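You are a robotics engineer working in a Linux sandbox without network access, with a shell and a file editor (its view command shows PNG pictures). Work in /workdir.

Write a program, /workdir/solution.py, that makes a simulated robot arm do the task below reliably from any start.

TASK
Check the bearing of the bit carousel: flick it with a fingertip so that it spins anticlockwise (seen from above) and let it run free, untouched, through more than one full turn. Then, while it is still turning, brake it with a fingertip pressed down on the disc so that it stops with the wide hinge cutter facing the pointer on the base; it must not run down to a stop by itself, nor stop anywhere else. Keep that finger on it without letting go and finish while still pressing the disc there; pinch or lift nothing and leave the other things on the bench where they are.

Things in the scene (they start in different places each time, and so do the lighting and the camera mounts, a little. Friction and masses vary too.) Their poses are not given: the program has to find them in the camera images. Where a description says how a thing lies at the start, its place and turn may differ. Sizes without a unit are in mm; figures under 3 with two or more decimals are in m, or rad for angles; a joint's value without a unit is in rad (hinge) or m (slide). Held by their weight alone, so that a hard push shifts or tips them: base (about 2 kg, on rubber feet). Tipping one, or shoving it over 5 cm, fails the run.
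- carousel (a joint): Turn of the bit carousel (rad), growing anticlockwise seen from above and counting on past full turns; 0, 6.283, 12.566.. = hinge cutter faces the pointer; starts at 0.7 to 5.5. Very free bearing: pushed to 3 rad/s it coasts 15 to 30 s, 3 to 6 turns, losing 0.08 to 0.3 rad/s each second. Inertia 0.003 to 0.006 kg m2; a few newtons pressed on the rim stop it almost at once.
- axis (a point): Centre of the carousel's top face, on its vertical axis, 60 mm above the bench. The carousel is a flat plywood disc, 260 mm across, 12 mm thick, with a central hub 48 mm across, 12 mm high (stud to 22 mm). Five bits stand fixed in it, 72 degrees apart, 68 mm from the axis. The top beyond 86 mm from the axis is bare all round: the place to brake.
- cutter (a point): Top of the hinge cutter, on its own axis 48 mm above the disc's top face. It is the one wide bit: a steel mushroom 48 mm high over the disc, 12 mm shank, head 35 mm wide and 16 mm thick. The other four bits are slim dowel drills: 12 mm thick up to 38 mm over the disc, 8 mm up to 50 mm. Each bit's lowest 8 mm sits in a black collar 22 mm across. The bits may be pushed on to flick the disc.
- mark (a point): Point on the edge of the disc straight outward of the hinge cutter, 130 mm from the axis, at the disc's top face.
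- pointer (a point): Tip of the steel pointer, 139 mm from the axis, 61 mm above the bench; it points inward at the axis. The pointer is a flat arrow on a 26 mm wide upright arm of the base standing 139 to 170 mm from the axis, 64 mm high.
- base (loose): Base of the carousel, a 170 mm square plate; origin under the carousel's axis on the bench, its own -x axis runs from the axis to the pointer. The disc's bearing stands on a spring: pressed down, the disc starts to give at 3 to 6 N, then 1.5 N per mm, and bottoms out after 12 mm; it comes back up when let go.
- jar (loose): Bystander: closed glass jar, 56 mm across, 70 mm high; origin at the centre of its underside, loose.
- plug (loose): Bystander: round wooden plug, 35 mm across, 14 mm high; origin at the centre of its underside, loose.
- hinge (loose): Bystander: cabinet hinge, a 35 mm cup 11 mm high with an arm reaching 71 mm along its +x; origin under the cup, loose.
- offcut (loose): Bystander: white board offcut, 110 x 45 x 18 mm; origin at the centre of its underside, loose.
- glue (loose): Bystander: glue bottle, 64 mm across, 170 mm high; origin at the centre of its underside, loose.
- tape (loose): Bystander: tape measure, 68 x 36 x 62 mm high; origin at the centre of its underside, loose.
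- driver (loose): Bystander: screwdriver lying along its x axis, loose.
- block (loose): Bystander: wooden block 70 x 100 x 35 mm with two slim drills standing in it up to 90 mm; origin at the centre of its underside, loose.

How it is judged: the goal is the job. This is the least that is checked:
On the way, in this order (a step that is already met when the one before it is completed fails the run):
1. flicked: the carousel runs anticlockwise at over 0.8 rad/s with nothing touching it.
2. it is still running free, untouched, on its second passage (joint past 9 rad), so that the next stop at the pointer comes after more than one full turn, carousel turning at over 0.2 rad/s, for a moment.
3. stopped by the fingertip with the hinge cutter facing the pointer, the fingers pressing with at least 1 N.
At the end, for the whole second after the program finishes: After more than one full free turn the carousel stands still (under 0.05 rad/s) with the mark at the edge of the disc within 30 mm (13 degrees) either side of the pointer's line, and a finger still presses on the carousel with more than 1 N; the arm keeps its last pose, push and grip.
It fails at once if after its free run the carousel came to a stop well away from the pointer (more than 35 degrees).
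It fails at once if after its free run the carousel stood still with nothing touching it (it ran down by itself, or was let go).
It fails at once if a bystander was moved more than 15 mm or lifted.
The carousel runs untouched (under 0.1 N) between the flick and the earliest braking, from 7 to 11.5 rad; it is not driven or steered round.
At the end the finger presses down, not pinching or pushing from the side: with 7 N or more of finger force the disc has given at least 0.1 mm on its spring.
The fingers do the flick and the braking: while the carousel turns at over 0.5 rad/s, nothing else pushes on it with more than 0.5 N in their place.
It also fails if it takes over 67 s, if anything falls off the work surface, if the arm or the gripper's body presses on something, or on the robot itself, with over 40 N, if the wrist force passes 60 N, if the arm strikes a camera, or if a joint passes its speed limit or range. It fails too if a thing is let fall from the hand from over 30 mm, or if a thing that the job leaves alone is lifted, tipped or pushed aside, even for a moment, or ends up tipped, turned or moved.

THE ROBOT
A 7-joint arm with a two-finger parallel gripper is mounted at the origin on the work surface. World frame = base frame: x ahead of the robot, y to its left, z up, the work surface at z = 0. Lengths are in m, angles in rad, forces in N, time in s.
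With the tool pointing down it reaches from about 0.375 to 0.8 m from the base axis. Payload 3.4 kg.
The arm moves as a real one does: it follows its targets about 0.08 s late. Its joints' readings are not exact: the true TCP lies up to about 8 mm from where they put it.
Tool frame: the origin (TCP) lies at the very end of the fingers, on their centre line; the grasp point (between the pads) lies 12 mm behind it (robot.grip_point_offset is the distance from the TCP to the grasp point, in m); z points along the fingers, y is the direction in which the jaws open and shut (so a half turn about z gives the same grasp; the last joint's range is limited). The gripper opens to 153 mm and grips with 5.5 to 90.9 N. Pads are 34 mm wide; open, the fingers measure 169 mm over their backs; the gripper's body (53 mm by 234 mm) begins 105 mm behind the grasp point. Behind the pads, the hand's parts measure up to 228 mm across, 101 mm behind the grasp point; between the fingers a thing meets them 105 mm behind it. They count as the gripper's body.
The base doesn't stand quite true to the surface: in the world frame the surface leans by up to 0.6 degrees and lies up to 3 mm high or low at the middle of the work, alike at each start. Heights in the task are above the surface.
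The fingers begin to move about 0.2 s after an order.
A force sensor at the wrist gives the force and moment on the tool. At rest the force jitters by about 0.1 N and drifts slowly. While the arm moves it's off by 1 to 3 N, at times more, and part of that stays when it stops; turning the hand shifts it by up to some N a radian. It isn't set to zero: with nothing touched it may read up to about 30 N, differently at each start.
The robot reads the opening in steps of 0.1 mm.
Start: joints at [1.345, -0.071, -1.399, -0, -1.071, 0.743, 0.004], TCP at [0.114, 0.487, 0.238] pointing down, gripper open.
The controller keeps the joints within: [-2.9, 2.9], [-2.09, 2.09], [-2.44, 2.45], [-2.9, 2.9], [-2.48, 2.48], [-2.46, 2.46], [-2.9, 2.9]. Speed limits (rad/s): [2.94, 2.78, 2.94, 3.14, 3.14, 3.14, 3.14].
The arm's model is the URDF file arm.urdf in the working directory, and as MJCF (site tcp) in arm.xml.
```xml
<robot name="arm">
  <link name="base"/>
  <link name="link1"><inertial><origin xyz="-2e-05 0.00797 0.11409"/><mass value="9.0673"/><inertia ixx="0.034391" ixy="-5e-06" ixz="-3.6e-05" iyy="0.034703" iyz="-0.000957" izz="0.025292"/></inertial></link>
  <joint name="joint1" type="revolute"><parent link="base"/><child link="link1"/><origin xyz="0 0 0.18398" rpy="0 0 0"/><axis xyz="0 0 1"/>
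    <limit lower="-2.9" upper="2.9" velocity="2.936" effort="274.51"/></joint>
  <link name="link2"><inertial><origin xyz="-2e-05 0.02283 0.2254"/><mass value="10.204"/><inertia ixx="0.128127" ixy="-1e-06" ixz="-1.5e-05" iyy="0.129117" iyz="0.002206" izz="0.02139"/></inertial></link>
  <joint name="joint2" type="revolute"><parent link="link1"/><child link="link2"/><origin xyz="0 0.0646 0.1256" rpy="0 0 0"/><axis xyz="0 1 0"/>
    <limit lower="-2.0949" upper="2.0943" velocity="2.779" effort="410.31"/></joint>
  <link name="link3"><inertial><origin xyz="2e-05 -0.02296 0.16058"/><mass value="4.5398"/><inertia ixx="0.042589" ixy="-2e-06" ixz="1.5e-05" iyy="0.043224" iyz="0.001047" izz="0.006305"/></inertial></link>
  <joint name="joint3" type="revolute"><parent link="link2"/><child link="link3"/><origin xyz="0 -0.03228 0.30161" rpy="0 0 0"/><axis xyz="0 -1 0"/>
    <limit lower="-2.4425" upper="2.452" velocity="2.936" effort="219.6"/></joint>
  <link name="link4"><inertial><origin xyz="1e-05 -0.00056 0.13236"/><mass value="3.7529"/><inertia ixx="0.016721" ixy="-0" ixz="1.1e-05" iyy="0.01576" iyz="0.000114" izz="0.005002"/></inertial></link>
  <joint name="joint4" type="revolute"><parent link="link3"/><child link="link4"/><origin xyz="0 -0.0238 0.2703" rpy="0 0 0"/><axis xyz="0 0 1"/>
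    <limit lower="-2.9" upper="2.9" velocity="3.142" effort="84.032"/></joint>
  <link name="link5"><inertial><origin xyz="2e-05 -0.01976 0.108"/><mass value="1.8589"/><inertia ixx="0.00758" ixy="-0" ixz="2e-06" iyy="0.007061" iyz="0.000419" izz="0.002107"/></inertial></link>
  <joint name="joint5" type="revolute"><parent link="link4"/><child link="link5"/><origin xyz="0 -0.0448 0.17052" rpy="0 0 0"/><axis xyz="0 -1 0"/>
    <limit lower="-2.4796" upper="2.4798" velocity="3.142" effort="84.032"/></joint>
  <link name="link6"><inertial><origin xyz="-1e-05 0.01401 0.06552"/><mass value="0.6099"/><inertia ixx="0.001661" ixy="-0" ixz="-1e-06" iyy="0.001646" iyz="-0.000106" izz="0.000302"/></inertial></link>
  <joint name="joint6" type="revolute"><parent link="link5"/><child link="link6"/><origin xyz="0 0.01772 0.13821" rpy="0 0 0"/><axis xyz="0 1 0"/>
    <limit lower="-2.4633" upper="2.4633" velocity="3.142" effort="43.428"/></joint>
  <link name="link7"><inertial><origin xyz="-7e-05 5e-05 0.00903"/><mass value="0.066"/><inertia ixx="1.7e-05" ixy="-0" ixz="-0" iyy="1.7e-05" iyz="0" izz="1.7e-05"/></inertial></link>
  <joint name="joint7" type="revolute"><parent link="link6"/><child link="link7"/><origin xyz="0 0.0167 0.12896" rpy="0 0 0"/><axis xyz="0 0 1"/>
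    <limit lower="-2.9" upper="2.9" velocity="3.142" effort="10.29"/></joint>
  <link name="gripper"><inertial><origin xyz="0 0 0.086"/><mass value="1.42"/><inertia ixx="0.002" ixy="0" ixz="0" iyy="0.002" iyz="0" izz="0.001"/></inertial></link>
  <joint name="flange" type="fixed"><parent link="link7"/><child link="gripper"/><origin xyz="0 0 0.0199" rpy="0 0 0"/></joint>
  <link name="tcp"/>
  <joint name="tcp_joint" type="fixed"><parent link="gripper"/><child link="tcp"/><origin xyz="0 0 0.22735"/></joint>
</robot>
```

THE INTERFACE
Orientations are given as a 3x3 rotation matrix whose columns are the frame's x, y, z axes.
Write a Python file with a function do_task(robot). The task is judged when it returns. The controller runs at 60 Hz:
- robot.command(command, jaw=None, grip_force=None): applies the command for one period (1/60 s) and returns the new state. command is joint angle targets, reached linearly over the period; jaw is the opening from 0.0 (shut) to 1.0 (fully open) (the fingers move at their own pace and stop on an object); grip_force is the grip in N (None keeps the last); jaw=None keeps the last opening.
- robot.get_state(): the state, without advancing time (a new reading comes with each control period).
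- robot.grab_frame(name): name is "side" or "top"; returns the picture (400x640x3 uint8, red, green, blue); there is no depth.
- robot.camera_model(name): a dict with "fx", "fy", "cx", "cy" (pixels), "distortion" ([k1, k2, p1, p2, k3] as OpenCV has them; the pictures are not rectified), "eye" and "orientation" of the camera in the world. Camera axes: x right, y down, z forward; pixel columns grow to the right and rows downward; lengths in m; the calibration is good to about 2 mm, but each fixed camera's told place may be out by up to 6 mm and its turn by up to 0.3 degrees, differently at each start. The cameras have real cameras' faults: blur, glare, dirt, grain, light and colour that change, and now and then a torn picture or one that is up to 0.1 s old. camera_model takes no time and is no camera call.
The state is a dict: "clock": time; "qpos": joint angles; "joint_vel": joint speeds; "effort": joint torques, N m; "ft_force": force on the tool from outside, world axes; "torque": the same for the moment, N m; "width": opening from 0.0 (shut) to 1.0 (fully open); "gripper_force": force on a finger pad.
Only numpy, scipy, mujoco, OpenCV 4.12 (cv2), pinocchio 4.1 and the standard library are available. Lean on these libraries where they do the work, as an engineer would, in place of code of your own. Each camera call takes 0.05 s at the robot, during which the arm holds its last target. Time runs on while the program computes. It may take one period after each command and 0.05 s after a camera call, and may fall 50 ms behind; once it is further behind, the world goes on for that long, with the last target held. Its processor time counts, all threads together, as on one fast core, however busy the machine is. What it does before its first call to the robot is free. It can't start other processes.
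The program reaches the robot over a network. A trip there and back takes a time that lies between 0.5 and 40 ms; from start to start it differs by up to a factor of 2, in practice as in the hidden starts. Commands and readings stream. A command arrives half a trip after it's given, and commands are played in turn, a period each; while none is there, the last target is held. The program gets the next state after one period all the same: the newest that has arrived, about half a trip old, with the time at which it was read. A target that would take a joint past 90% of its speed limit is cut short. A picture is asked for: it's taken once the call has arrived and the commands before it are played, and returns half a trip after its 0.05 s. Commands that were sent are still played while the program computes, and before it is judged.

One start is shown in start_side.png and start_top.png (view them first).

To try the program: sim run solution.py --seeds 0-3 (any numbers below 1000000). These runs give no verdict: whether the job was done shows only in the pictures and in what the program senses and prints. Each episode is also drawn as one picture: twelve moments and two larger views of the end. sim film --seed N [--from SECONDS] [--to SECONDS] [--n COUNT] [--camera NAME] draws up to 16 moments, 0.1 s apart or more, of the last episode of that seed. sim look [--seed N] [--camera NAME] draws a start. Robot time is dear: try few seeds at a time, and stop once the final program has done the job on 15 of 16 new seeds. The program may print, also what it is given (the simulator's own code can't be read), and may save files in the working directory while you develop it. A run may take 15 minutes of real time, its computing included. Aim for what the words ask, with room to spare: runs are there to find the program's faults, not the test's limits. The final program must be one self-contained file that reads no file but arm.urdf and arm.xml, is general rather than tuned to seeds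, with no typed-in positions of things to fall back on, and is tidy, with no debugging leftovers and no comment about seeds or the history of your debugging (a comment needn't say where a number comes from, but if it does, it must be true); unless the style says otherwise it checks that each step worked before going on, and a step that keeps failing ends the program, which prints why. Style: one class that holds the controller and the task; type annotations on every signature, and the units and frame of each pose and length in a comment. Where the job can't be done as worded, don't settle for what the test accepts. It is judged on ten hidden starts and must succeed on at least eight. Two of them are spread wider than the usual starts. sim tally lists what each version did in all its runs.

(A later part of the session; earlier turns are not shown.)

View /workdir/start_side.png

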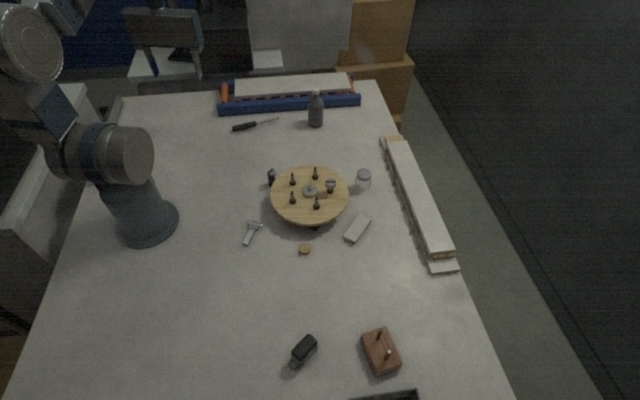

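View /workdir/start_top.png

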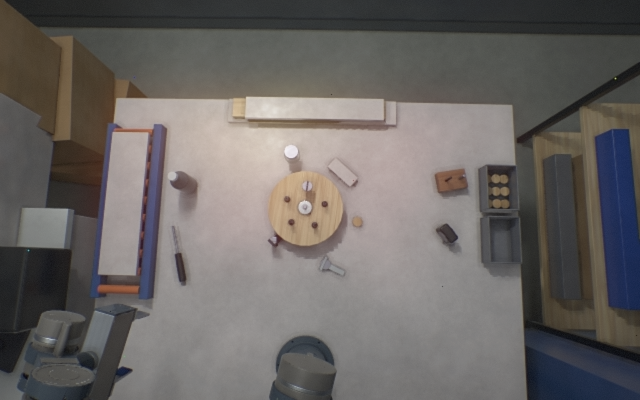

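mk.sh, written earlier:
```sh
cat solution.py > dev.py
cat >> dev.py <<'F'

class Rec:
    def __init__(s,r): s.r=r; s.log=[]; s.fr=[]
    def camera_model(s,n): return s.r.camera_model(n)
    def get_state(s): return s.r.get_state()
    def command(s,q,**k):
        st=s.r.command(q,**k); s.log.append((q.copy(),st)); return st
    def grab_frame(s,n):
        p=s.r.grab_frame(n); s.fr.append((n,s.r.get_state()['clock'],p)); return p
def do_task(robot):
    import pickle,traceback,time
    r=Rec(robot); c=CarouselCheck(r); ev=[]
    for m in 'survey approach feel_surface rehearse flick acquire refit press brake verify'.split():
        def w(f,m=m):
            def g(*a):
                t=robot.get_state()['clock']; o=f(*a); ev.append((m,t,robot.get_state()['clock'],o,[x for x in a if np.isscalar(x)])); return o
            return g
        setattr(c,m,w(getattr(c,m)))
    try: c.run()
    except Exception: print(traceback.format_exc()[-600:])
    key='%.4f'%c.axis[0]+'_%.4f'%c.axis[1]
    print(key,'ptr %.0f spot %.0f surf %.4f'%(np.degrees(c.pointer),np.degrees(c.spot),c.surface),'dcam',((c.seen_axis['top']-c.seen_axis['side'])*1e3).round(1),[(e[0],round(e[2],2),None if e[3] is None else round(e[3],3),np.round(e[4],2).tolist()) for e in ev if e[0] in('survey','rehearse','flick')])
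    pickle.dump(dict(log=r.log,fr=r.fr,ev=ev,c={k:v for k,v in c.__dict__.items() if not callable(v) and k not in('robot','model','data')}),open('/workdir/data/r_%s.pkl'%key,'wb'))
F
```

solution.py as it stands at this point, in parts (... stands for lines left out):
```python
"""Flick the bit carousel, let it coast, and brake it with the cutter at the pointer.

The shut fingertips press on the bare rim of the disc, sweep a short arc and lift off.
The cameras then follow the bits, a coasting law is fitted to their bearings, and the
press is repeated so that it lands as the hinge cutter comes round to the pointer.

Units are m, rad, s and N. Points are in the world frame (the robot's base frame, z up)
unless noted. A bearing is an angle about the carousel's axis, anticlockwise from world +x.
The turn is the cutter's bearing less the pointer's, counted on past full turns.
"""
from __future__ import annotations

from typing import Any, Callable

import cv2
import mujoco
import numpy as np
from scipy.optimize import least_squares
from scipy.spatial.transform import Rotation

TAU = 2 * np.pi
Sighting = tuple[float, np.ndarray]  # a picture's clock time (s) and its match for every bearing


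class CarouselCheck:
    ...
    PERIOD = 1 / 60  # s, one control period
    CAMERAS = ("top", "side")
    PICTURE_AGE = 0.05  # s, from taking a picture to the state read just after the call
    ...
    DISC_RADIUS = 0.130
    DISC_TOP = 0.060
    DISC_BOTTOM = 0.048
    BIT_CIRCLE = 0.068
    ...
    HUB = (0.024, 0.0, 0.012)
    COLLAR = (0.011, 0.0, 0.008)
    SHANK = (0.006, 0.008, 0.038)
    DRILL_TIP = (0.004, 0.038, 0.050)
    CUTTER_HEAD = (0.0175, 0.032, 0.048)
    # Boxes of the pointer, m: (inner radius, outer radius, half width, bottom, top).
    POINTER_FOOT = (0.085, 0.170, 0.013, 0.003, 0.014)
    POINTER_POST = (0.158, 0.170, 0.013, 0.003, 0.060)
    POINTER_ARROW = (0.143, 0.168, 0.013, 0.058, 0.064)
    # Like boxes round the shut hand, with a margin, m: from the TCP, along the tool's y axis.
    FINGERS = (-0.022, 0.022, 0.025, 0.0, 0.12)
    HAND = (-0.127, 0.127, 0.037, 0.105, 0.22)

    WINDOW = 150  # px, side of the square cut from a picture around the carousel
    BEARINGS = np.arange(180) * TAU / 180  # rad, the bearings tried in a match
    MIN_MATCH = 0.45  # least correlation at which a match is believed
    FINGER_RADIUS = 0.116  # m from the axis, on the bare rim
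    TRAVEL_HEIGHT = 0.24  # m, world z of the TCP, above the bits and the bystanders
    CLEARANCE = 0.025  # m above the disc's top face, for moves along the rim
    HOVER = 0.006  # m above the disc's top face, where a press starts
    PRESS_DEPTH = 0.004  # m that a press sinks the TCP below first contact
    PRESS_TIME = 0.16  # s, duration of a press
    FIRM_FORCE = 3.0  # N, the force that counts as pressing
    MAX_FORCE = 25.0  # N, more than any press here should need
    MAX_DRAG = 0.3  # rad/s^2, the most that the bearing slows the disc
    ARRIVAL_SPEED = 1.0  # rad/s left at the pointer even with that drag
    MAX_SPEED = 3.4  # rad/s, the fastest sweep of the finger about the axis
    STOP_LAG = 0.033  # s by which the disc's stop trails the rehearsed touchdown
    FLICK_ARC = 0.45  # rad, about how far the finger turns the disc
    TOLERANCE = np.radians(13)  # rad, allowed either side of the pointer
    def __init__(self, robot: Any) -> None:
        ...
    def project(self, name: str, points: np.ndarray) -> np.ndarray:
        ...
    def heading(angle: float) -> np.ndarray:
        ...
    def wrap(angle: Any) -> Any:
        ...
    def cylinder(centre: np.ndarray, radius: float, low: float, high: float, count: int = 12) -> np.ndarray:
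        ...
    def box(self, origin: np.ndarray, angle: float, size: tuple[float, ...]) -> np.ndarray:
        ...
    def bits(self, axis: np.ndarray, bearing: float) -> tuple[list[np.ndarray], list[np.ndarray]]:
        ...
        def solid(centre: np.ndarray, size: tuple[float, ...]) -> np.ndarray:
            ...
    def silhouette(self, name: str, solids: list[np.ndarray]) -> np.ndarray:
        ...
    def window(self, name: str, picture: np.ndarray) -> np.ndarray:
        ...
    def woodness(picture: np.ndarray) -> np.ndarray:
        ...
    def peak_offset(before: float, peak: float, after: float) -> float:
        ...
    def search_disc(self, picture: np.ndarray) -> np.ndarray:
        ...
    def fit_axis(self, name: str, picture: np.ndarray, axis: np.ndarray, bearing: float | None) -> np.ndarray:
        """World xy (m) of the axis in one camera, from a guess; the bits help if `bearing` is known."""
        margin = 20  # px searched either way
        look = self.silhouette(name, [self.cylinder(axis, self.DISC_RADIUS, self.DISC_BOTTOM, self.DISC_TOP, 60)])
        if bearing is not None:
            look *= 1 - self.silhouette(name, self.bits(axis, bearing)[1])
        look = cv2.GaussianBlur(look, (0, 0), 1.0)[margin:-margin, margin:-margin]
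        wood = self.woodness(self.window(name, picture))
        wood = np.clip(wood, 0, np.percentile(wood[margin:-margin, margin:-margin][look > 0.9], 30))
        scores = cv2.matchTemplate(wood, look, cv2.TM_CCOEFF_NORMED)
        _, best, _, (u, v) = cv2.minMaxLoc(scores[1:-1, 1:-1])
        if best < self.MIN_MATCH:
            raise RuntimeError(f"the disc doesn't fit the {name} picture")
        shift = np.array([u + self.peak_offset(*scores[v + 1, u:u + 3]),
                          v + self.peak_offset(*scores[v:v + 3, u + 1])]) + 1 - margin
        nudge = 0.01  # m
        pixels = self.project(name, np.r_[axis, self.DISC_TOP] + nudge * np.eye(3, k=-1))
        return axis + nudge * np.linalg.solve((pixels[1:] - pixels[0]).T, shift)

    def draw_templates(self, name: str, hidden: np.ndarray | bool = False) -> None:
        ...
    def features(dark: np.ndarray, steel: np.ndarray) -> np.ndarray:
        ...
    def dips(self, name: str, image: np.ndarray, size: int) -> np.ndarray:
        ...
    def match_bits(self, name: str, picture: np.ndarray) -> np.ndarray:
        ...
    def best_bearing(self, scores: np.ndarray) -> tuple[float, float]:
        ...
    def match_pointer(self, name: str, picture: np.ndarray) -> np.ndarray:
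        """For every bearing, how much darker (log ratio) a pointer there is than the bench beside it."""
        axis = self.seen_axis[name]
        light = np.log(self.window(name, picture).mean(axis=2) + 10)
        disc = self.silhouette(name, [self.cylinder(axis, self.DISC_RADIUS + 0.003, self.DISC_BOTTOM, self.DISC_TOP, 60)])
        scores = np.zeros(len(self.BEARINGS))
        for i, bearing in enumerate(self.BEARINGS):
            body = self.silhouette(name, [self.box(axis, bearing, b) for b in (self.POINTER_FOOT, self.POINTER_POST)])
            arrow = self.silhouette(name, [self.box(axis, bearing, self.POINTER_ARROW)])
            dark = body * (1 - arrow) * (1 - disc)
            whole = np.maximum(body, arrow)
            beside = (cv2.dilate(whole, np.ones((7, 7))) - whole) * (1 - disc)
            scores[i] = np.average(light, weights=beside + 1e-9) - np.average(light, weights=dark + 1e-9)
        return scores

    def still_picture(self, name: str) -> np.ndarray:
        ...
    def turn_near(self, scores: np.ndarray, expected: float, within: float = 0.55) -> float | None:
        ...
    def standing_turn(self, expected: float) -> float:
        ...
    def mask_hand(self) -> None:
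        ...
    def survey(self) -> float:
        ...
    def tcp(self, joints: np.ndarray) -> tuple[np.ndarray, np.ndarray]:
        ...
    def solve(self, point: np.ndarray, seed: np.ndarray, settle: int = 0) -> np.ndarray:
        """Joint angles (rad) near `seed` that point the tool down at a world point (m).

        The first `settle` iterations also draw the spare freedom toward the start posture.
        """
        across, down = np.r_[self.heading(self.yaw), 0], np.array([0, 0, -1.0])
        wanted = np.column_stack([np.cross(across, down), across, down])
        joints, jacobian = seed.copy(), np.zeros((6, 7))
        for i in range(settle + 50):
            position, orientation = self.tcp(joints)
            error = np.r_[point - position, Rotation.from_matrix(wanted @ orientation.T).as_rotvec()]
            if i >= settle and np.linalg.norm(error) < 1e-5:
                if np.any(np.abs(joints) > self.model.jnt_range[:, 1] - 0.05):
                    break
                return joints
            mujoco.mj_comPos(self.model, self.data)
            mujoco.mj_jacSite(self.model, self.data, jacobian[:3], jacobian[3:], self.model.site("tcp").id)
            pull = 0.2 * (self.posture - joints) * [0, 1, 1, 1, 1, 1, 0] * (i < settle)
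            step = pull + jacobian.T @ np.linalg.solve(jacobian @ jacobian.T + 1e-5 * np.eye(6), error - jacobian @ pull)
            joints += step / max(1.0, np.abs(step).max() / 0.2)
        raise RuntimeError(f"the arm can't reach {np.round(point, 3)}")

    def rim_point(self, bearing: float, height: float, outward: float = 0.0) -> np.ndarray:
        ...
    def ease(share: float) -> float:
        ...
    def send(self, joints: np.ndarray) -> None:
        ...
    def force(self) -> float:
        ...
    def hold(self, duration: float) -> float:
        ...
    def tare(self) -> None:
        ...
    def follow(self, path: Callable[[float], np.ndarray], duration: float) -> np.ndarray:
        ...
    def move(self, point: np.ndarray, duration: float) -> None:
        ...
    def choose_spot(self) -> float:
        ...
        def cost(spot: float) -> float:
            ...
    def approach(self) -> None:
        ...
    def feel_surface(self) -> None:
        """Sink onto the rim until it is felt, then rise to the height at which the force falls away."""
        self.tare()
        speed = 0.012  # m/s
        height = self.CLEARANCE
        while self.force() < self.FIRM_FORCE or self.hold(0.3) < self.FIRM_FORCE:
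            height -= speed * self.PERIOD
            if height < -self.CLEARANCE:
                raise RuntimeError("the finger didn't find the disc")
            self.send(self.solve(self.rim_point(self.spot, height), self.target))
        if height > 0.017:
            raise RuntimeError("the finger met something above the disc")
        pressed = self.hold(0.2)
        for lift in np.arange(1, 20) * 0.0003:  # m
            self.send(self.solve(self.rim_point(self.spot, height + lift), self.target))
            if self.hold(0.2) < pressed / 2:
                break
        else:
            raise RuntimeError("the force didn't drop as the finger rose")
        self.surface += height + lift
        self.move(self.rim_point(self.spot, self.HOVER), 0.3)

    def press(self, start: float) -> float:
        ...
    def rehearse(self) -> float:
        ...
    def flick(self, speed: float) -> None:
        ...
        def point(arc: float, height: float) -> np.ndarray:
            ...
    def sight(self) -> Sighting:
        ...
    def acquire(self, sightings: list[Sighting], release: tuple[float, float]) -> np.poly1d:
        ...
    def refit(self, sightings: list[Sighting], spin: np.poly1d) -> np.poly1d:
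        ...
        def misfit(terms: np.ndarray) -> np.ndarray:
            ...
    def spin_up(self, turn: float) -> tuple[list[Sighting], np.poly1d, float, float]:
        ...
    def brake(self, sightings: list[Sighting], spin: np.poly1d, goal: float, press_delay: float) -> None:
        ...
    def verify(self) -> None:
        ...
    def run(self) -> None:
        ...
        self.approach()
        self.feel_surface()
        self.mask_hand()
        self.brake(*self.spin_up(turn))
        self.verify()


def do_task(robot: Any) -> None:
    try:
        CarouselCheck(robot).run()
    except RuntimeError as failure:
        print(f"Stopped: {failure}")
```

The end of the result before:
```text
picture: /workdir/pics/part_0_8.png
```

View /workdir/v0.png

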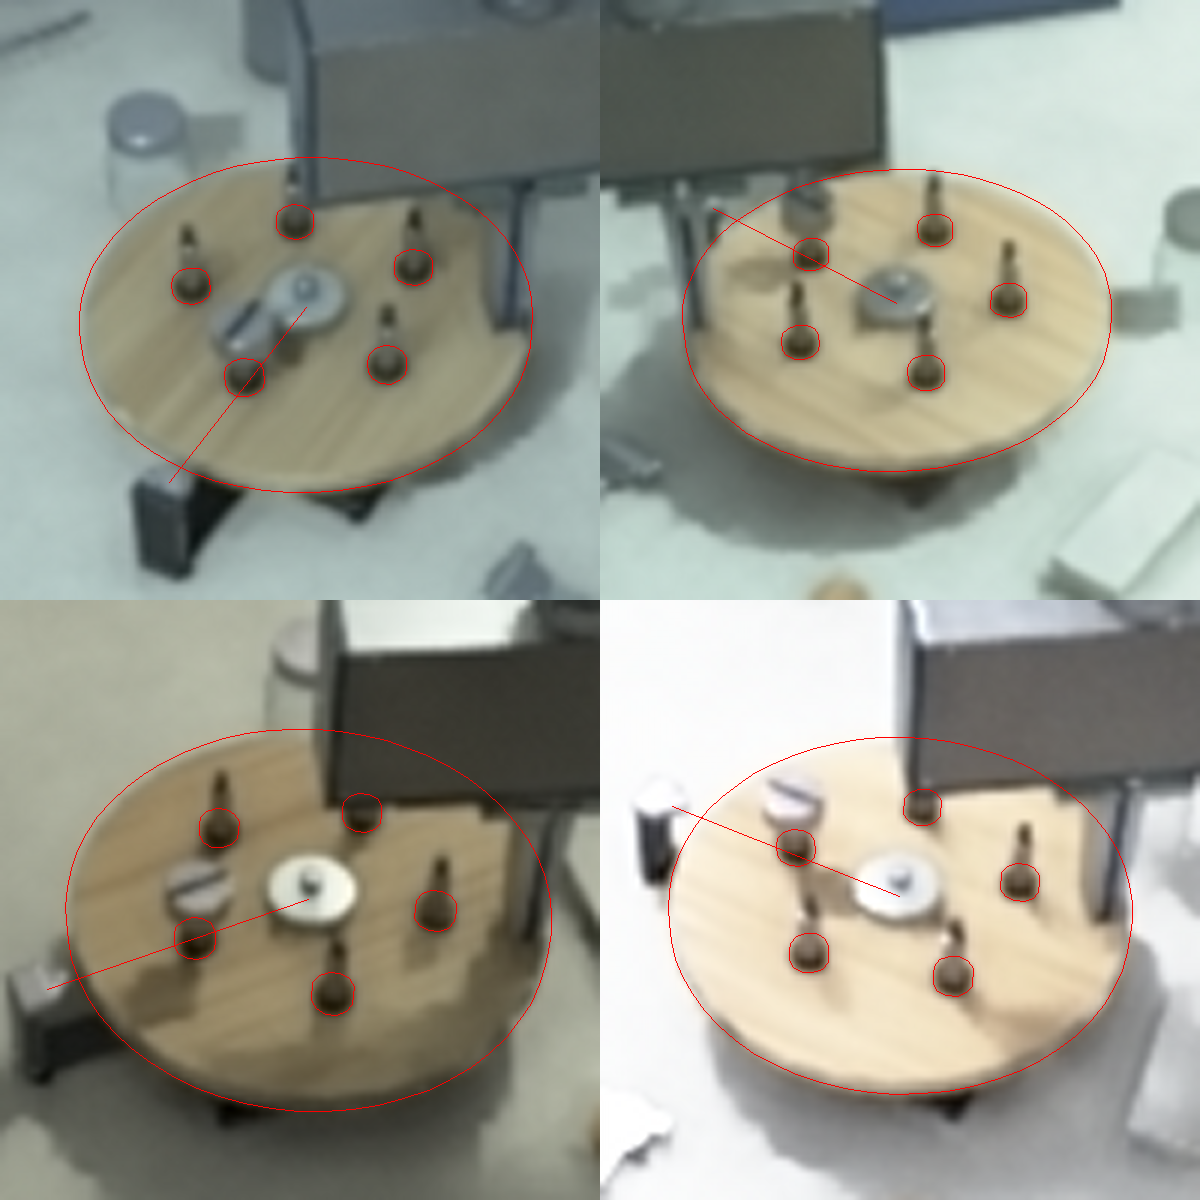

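```bash
cd /workdir; python3 - <<'E'
s=open('solution.py').read()
def rep(a,b):
    global s
    assert s.count(a)==1,(a,s.count(a)); s=s.replace(a,b)
rep("The cameras then follow the bits, a coasting law is fitted to their bearings, and the\npress","The side camera then follows the bits, a steady slowing is fitted to their bearings, and the\npress")
rep("# Like boxes round the shut hand, with a margin, m: from the TCP, along the tool's y axis.","# Boxes round the shut hand, with a margin, m: from the TCP, lying along the tool's y axis.")
rep("from a guess; the bits help if `bearing` is known.","from a guess and, if known, the cutter's bearing (rad).")
rep("self.DISC_RADIUS + 0.003, self.DISC_BOTTOM, self.DISC_TOP, 60)])","radius, self.DISC_BOTTOM, self.DISC_TOP, 60)])")
rep("        disc = self.silhouette(name, [self.cylinder(axis, radius,","        radius = self.DISC_RADIUS + 0.003  # m, takes in the blurred edge\n        disc = self.silhouette(name, [self.cylinder(axis, radius,")
rep("            step = pull + jacobian.T @ np.linalg.solve(jacobian @ jacobian.T + 1e-5 * np.eye(6), error - jacobian @ pull)","            damped = jacobian @ jacobian.T + 1e-5 * np.eye(6)\n            step = pull + jacobian.T @ np.linalg.solve(damped, error - jacobian @ pull)")
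rep("        if height > 0.017:","        if height > 0.017:  # m, more than the arm's and the bench's errors together")
rep("from scipy.spatial.transform import Rotation","from scipy.spatial.transform import Rotation")
rep('''def do_task(robot: Any) -> None:
''','''def do_task(robot: Any) -> None:
    """Check the carousel's bearing; prints why if a step fails."""
''')
open('solution.py','w').write(s)
E
cp solution.py weak.py; cat >> weak.py <<'E'
_f=CarouselCheck.flick; _n=[0]; _s=CarouselCheck.survey
def _w(self,speed):
    _n[0]+=1; _f(self, 0.9 if _n[0]==1 else speed)
def _v(self):
    t=_s(self); print('start turn',t); return t
CarouselCheck.flick=_w; CarouselCheck.survey=_v
E
sim run weak.py --seeds 3; cat > st.py <<'E'
E
cp solution.py st.py; cat >> st.py <<'E'
def do_task(robot): print(CarouselCheck(robot).survey())
E
sim run st.py --seeds 9
```

```text
seed 3: ran (22.74 s, 1.13 s of it while the program computed)
  peaks (forces smoothed over 0.04 s; joint_speed as a share of its limit): {'wrist_N': 8.86, 'joint_speed': 0.3}
  printed:
    start turn 1.1357485393193554
    The flick gave only 0.81 rad/s; stopping the disc to flick again.
    Braking at 2.90 rad/s; the bearing loses 0.27 rad/s each second.
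    Done: the cutter stands +2.3 degrees from the pointer, pressed with 6.9 N.
seed 3 drawn, picture: /workdir/pics/film_20_3.png
1 run
seed 9: ran (3.05 s, 0.99 s of it while the program computed)
  peaks (forces smoothed over 0.04 s; joint_speed as a share of its limit): {'wrist_N': 0.03, 'joint_speed': 0.0}
  printed:
    4.132723703391035
1 run
```

```bash
cd /workdir; sim run solution.py --seeds 100-107
```

```text
seed 100: ran (18.1 s, 1.19 s of it while the program computed)
  peaks (forces smoothed over 0.04 s; joint_speed as a share of its limit): {'wrist_N': 8.02, 'joint_speed': 0.28}
  printed:
    Braking at 1.78 rad/s; the bearing loses 0.16 rad/s each second.
    Done: the cutter stands -0.1 degrees from the pointer, pressed with 6.3 N.
seed 101: ran (19.21 s, 1.12 s of it while the program computed)
  peaks (forces smoothed over 0.04 s; joint_speed as a share of its limit): {'wrist_N': 8.64, 'joint_speed': 0.29}
  printed:
    Braking at 2.53 rad/s; the bearing loses 0.17 rad/s each second.
    Done: the cutter stands +1.2 degrees from the pointer, pressed with 6.1 N.
seed 102: ran (18.56 s, 1.18 s of it while the program computed)
  peaks (forces smoothed over 0.04 s; joint_speed as a share of its limit): {'wrist_N': 9.16, 'joint_speed': 0.3}
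  printed:
    Braking at 2.10 rad/s; the bearing loses 0.21 rad/s each second.
    Done: the cutter stands +0.4 degrees from the pointer, pressed with 6.8 N.
seed 103: ran (18.81 s, 1.34 s of it while the program computed)
  peaks (forces smoothed over 0.04 s; joint_speed as a share of its limit): {'wrist_N': 9.31, 'joint_speed': 0.33}
  printed:
    Braking at 2.12 rad/s; the bearing loses 0.21 rad/s each second.
    Done: the cutter stands +0.2 degrees from the pointer, pressed with 7.4 N.
seed 104: ran (19.45 s, 1.21 s of it while the program computed)
  peaks (forces smoothed over 0.04 s; joint_speed as a share of its limit): {'wrist_N': 8.12, 'joint_speed': 0.29}
  printed:
    Braking at 1.94 rad/s; the bearing loses 0.15 rad/s each second.
    Done: the cutter stands -2.1 degrees from the pointer, pressed with 6.4 N.
seed 105: ran (19.25 s, 1.21 s of it while the program computed)
  peaks (forces smoothed over 0.04 s; joint_speed as a share of its limit): {'wrist_N': 9.02, 'joint_speed': 0.29}
  printed:
    Braking at 1.90 rad/s; the bearing loses 0.22 rad/s each second.
    Done: the cutter stands +0.8 degrees from the pointer, pressed with 7.0 N.
seed 106: ran (17.88 s, 1.23 s of it while the program computed)
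  peaks (forces smoothed over 0.04 s; joint_speed as a share of its limit): {'wrist_N': 9.14, 'joint_speed': 0.32}
  printed:
    Braking at 2.09 rad/s; the bearing loses 0.18 rad/s each second.
    Done: the cutter stands -1.4 degrees from the pointer, pressed with 7.3 N.
seed 107: ran (18.29 s, 1.15 s of it while the program computed)
  peaks (forces smoothed over 0.04 s; joint_speed as a share of its limit): {'wrist_N': 9.31, 'joint_speed': 0.3}
  printed:
    Braking at 2.28 rad/s; the bearing loses 0.24 rad/s each second.
    Done: the cutter stands +0.3 degrees from the pointer, pressed with 7.7 N.
seed 100 drawn, picture: /workdir/pics/film_29_100.png
seed 101 drawn, picture: /workdir/pics/film_29_101.png
seed 102 drawn, picture: /workdir/pics/film_29_102.png
seed 103 drawn, picture: /workdir/pics/film_29_103.png
seed 104 drawn, picture: /workdir/pics/film_29_104.png
seed 105 drawn, picture: /workdir/pics/film_29_105.png
seed 106 drawn, picture: /workdir/pics/film_29_106.png
seed 107 drawn, picture: /workdir/pics/film_29_107.png
8 run
```

```bash
cd /workdir; sim run solution.py --seeds 108-115 | grep -v drawn; python3 - <<'E'
import cv2,glob,numpy as np
T=[]
for s in range(100,116):
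    im=cv2.imread(glob.glob(f'pics/film_*_{s}.png')[0])[675:,600:]
    t=cv2.resize(im[130:330,190:410],None,fx=2.2,fy=2.2,interpolation=cv2.INTER_CUBIC);cv2.putText(t,str(s),(5,25),0,.8,(0,0,255),2);T.append(t)
cv2.imwrite('v0.png',np.vstack([np.hstack(T[i:i+4]) for i in range(0,16,4)]))
E
sim tally
```

View /workdir/v0.png

```text
seed 108: ran (19.35 s, 1.13 s of it while the program computed)
  peaks (forces smoothed over 0.04 s; joint_speed as a share of its limit): {'wrist_N': 9.21, 'joint_speed': 0.3}
  printed:
    Braking at 1.96 rad/s; the bearing loses 0.23 rad/s each second.
    Done: the cutter stands -0.6 degrees from the pointer, pressed with 7.6 N.
seed 109: ran (18.37 s, 1.0 s of it while the program computed)
  peaks (forces smoothed over 0.04 s; joint_speed as a share of its limit): {'wrist_N': 9.31, 'joint_speed': 0.3}
  printed:
    Braking at 1.97 rad/s; the bearing loses 0.23 rad/s each second.
    Done: the cutter stands -0.3 degrees from the pointer, pressed with 7.4 N.
seed 110: ran (18.47 s, 0.98 s of it while the program computed)
  peaks (forces smoothed over 0.04 s; joint_speed as a share of its limit): {'wrist_N': 8.49, 'joint_speed': 0.3}
  printed:
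    Braking at 2.59 rad/s; the bearing loses 0.17 rad/s each second.
    Done: the cutter stands +0.1 degrees from the pointer, pressed with 6.4 N.
seed 111: ran (18.71 s, 1.13 s of it while the program computed)
  peaks (forces smoothed over 0.04 s; joint_speed as a share of its limit): {'wrist_N': 9.02, 'joint_speed': 0.32}
  printed:
    Braking at 2.07 rad/s; the bearing loses 0.21 rad/s each second.
    Done: the cutter stands -0.4 degrees from the pointer, pressed with 6.9 N.
seed 112: ran (19.04 s, 1.62 s of it while the program computed)
  peaks (forces smoothed over 0.04 s; joint_speed as a share of its limit): {'wrist_N': 8.42, 'joint_speed': 0.27}
  printed:
    Braking at 2.27 rad/s; the bearing loses 0.19 rad/s each second.
    Done: the cutter stands -1.7 degrees from the pointer, pressed with 7.3 N.
seed 113: ran (18.47 s, 1.3 s of it while the program computed)
  peaks (forces smoothed over 0.04 s; joint_speed as a share of its limit): {'wrist_N': 8.45, 'joint_speed': 0.32}
  printed:
    Braking at 2.37 rad/s; the bearing loses 0.21 rad/s each second.
    Done: the cutter stands +3.0 degrees from the pointer, pressed with 6.3 N.
seed 114: ran (17.99 s, 1.18 s of it while the program computed)
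  peaks (forces smoothed over 0.04 s; joint_speed as a share of its limit): {'wrist_N': 9.35, 'joint_speed': 0.32}
  printed:
    Braking at 2.68 rad/s; the bearing loses 0.11 rad/s each second.
    Done: the cutter stands -1.6 degrees from the pointer, pressed with 7.0 N.
seed 115: ran (18.72 s, 0.77 s of it while the program computed)
  peaks (forces smoothed over 0.04 s; joint_speed as a share of its limit): {'wrist_N': 9.18, 'joint_speed': 0.3}
  printed:
    Braking at 2.27 rad/s; the bearing loses 0.25 rad/s each second.
    Done: the cutter stands +1.6 degrees from the pointer, pressed with 7.4 N.
8 run
version 1, probe.py: 8 runs, on seeds 0-7; peak wrist force 0 N, highest fall 0 mm, largest shift of a thing to be left alone 0 mm
version 2, dev.py: 2 runs, on seeds 0-1; peak wrist force 7 N, highest fall 0 mm, largest shift of a thing to be left alone 0 mm
version 3, dev.py: 4 runs, on seeds 2-4,6; peak wrist force 9 N, highest fall 0 mm, largest shift of a thing to be left alone 0 mm
version 4, dev.py: 4 runs, on seeds 3,5,7-8; peak wrist force 9 N, highest fall 0 mm, largest shift of a thing to be left alone 0 mm
version 5, weak.py: 1 runs, on seeds 9; peak wrist force 9 N, highest fall 0 mm, largest shift of a thing to be left alone 0 mm
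version 6, weak.py: 1 runs, on seeds 3; peak wrist force 9 N, highest fall 0 mm, largest shift of a thing to be left alone 0 mm
version 7, st.py: 1 runs, on seeds 9; peak wrist force 0 N, highest fall 0 mm, largest shift of a thing to be left alone 0 mm
version 8, solution.py as it stands: 16 runs, on seeds 100-115; peak wrist force 9 N, highest fall 0 mm, largest shift of a thing to be left alone 0 mm
```

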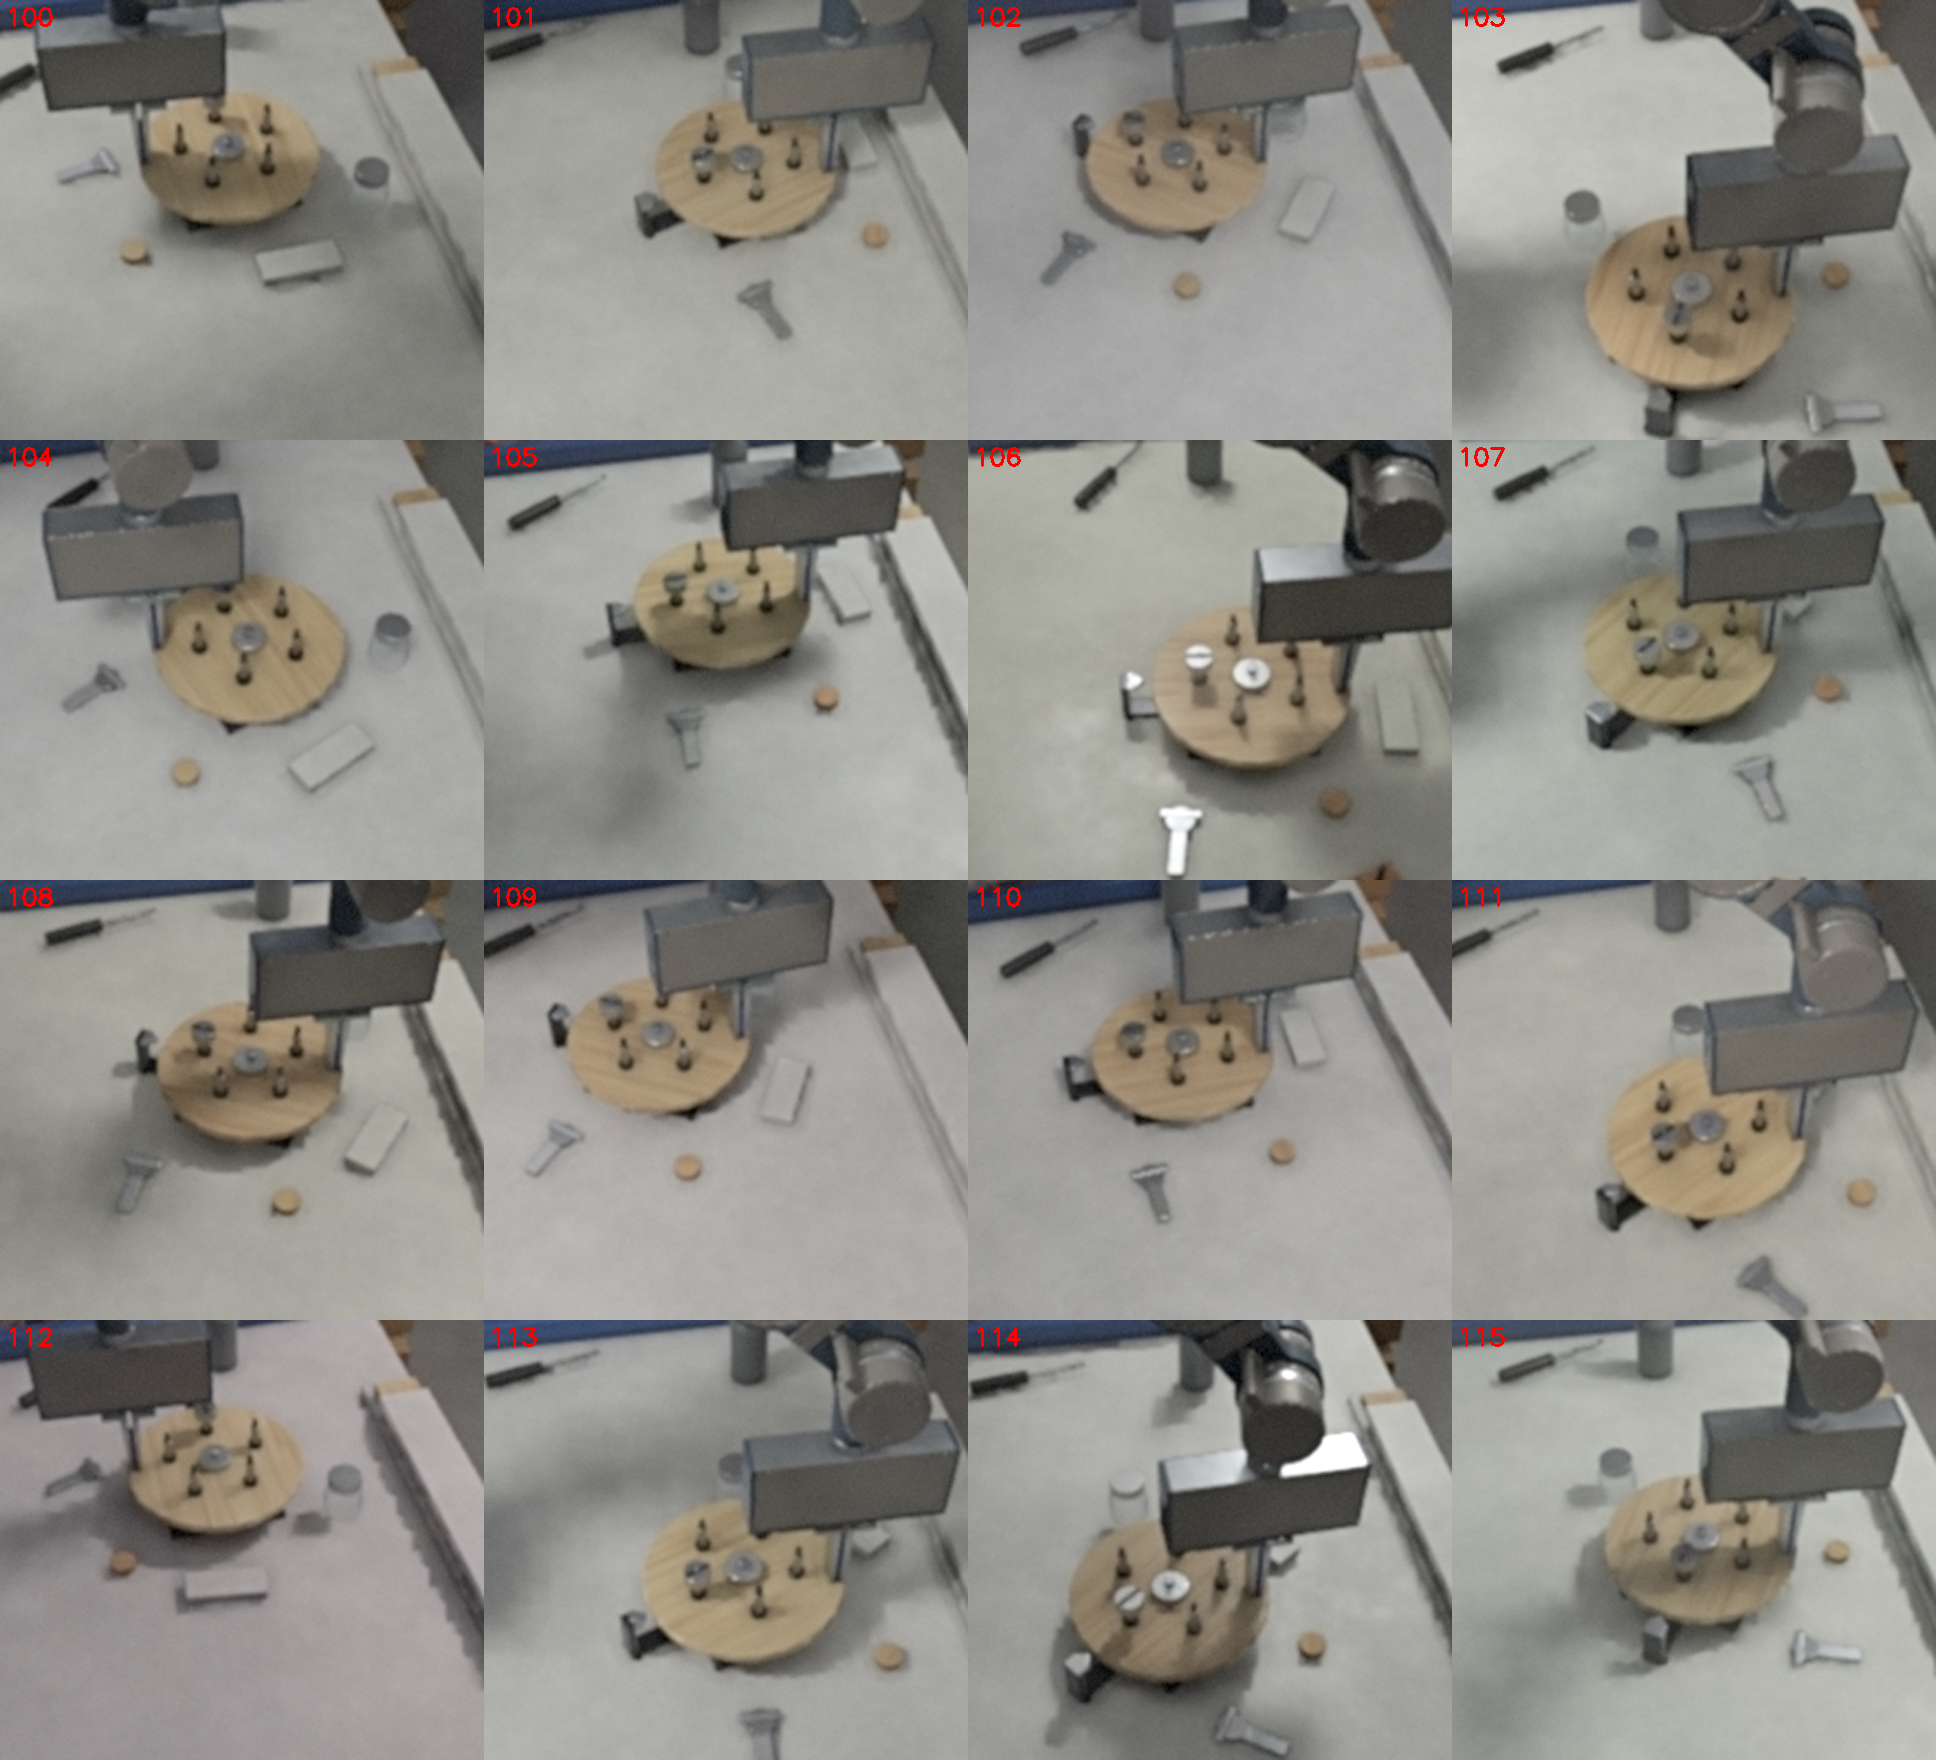

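```bash
cd /workdir; python3 - <<'E'
import cv2,glob,numpy as np
cv2.imwrite('v0.png',np.hstack([cv2.resize(cv2.imread(glob.glob(f'pics/film_*_{s}.png')[0])[675:,:600][130:330,170:400],None,fx=2.6,fy=2.6,interpolation=cv2.INTER_CUBIC) for s in (100,104,112)]))
E
mkdir -p scratch; mv an*.py dev.py kin.py mk.sh off.py ov*.py probe.py st.py vz.py weak.py z.py v1.png data old scratch/; ls
```

View /workdir/v0.png

```text
arm.urdf
arm.xml
pics
scratch
solution.py
start_side.png
start_top.png
v0.png
```

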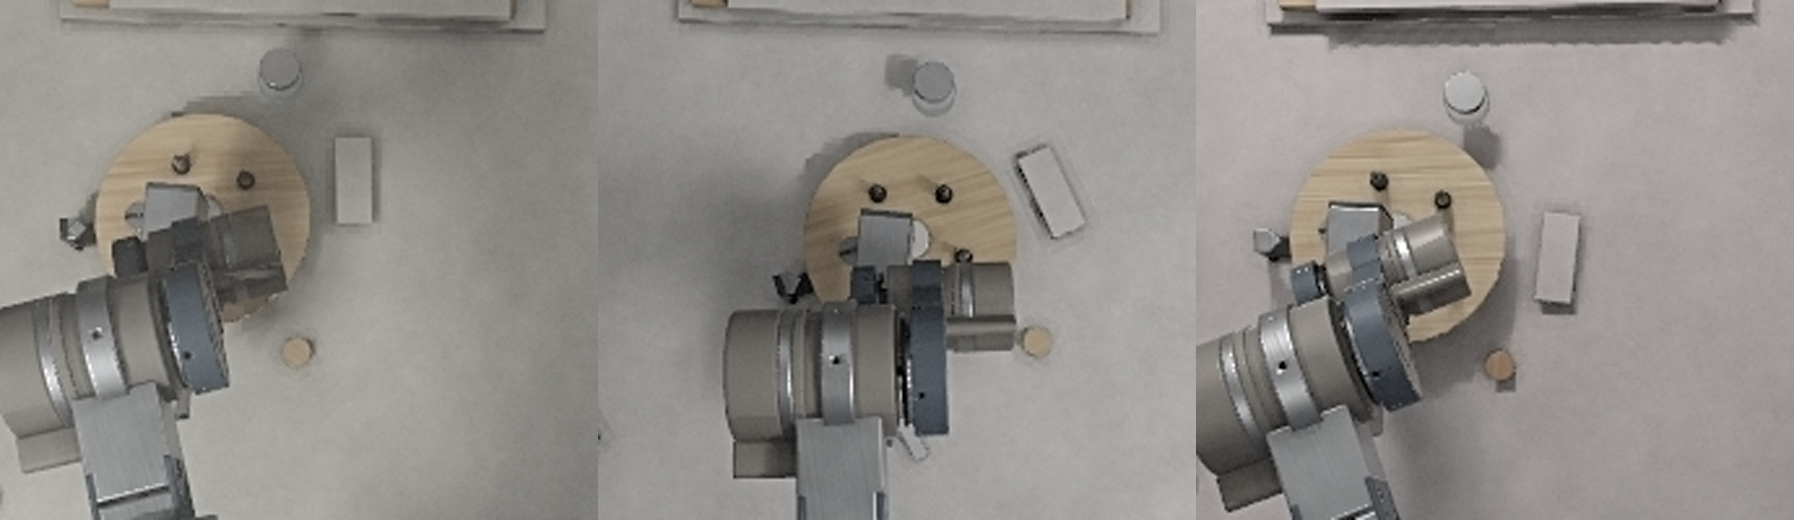

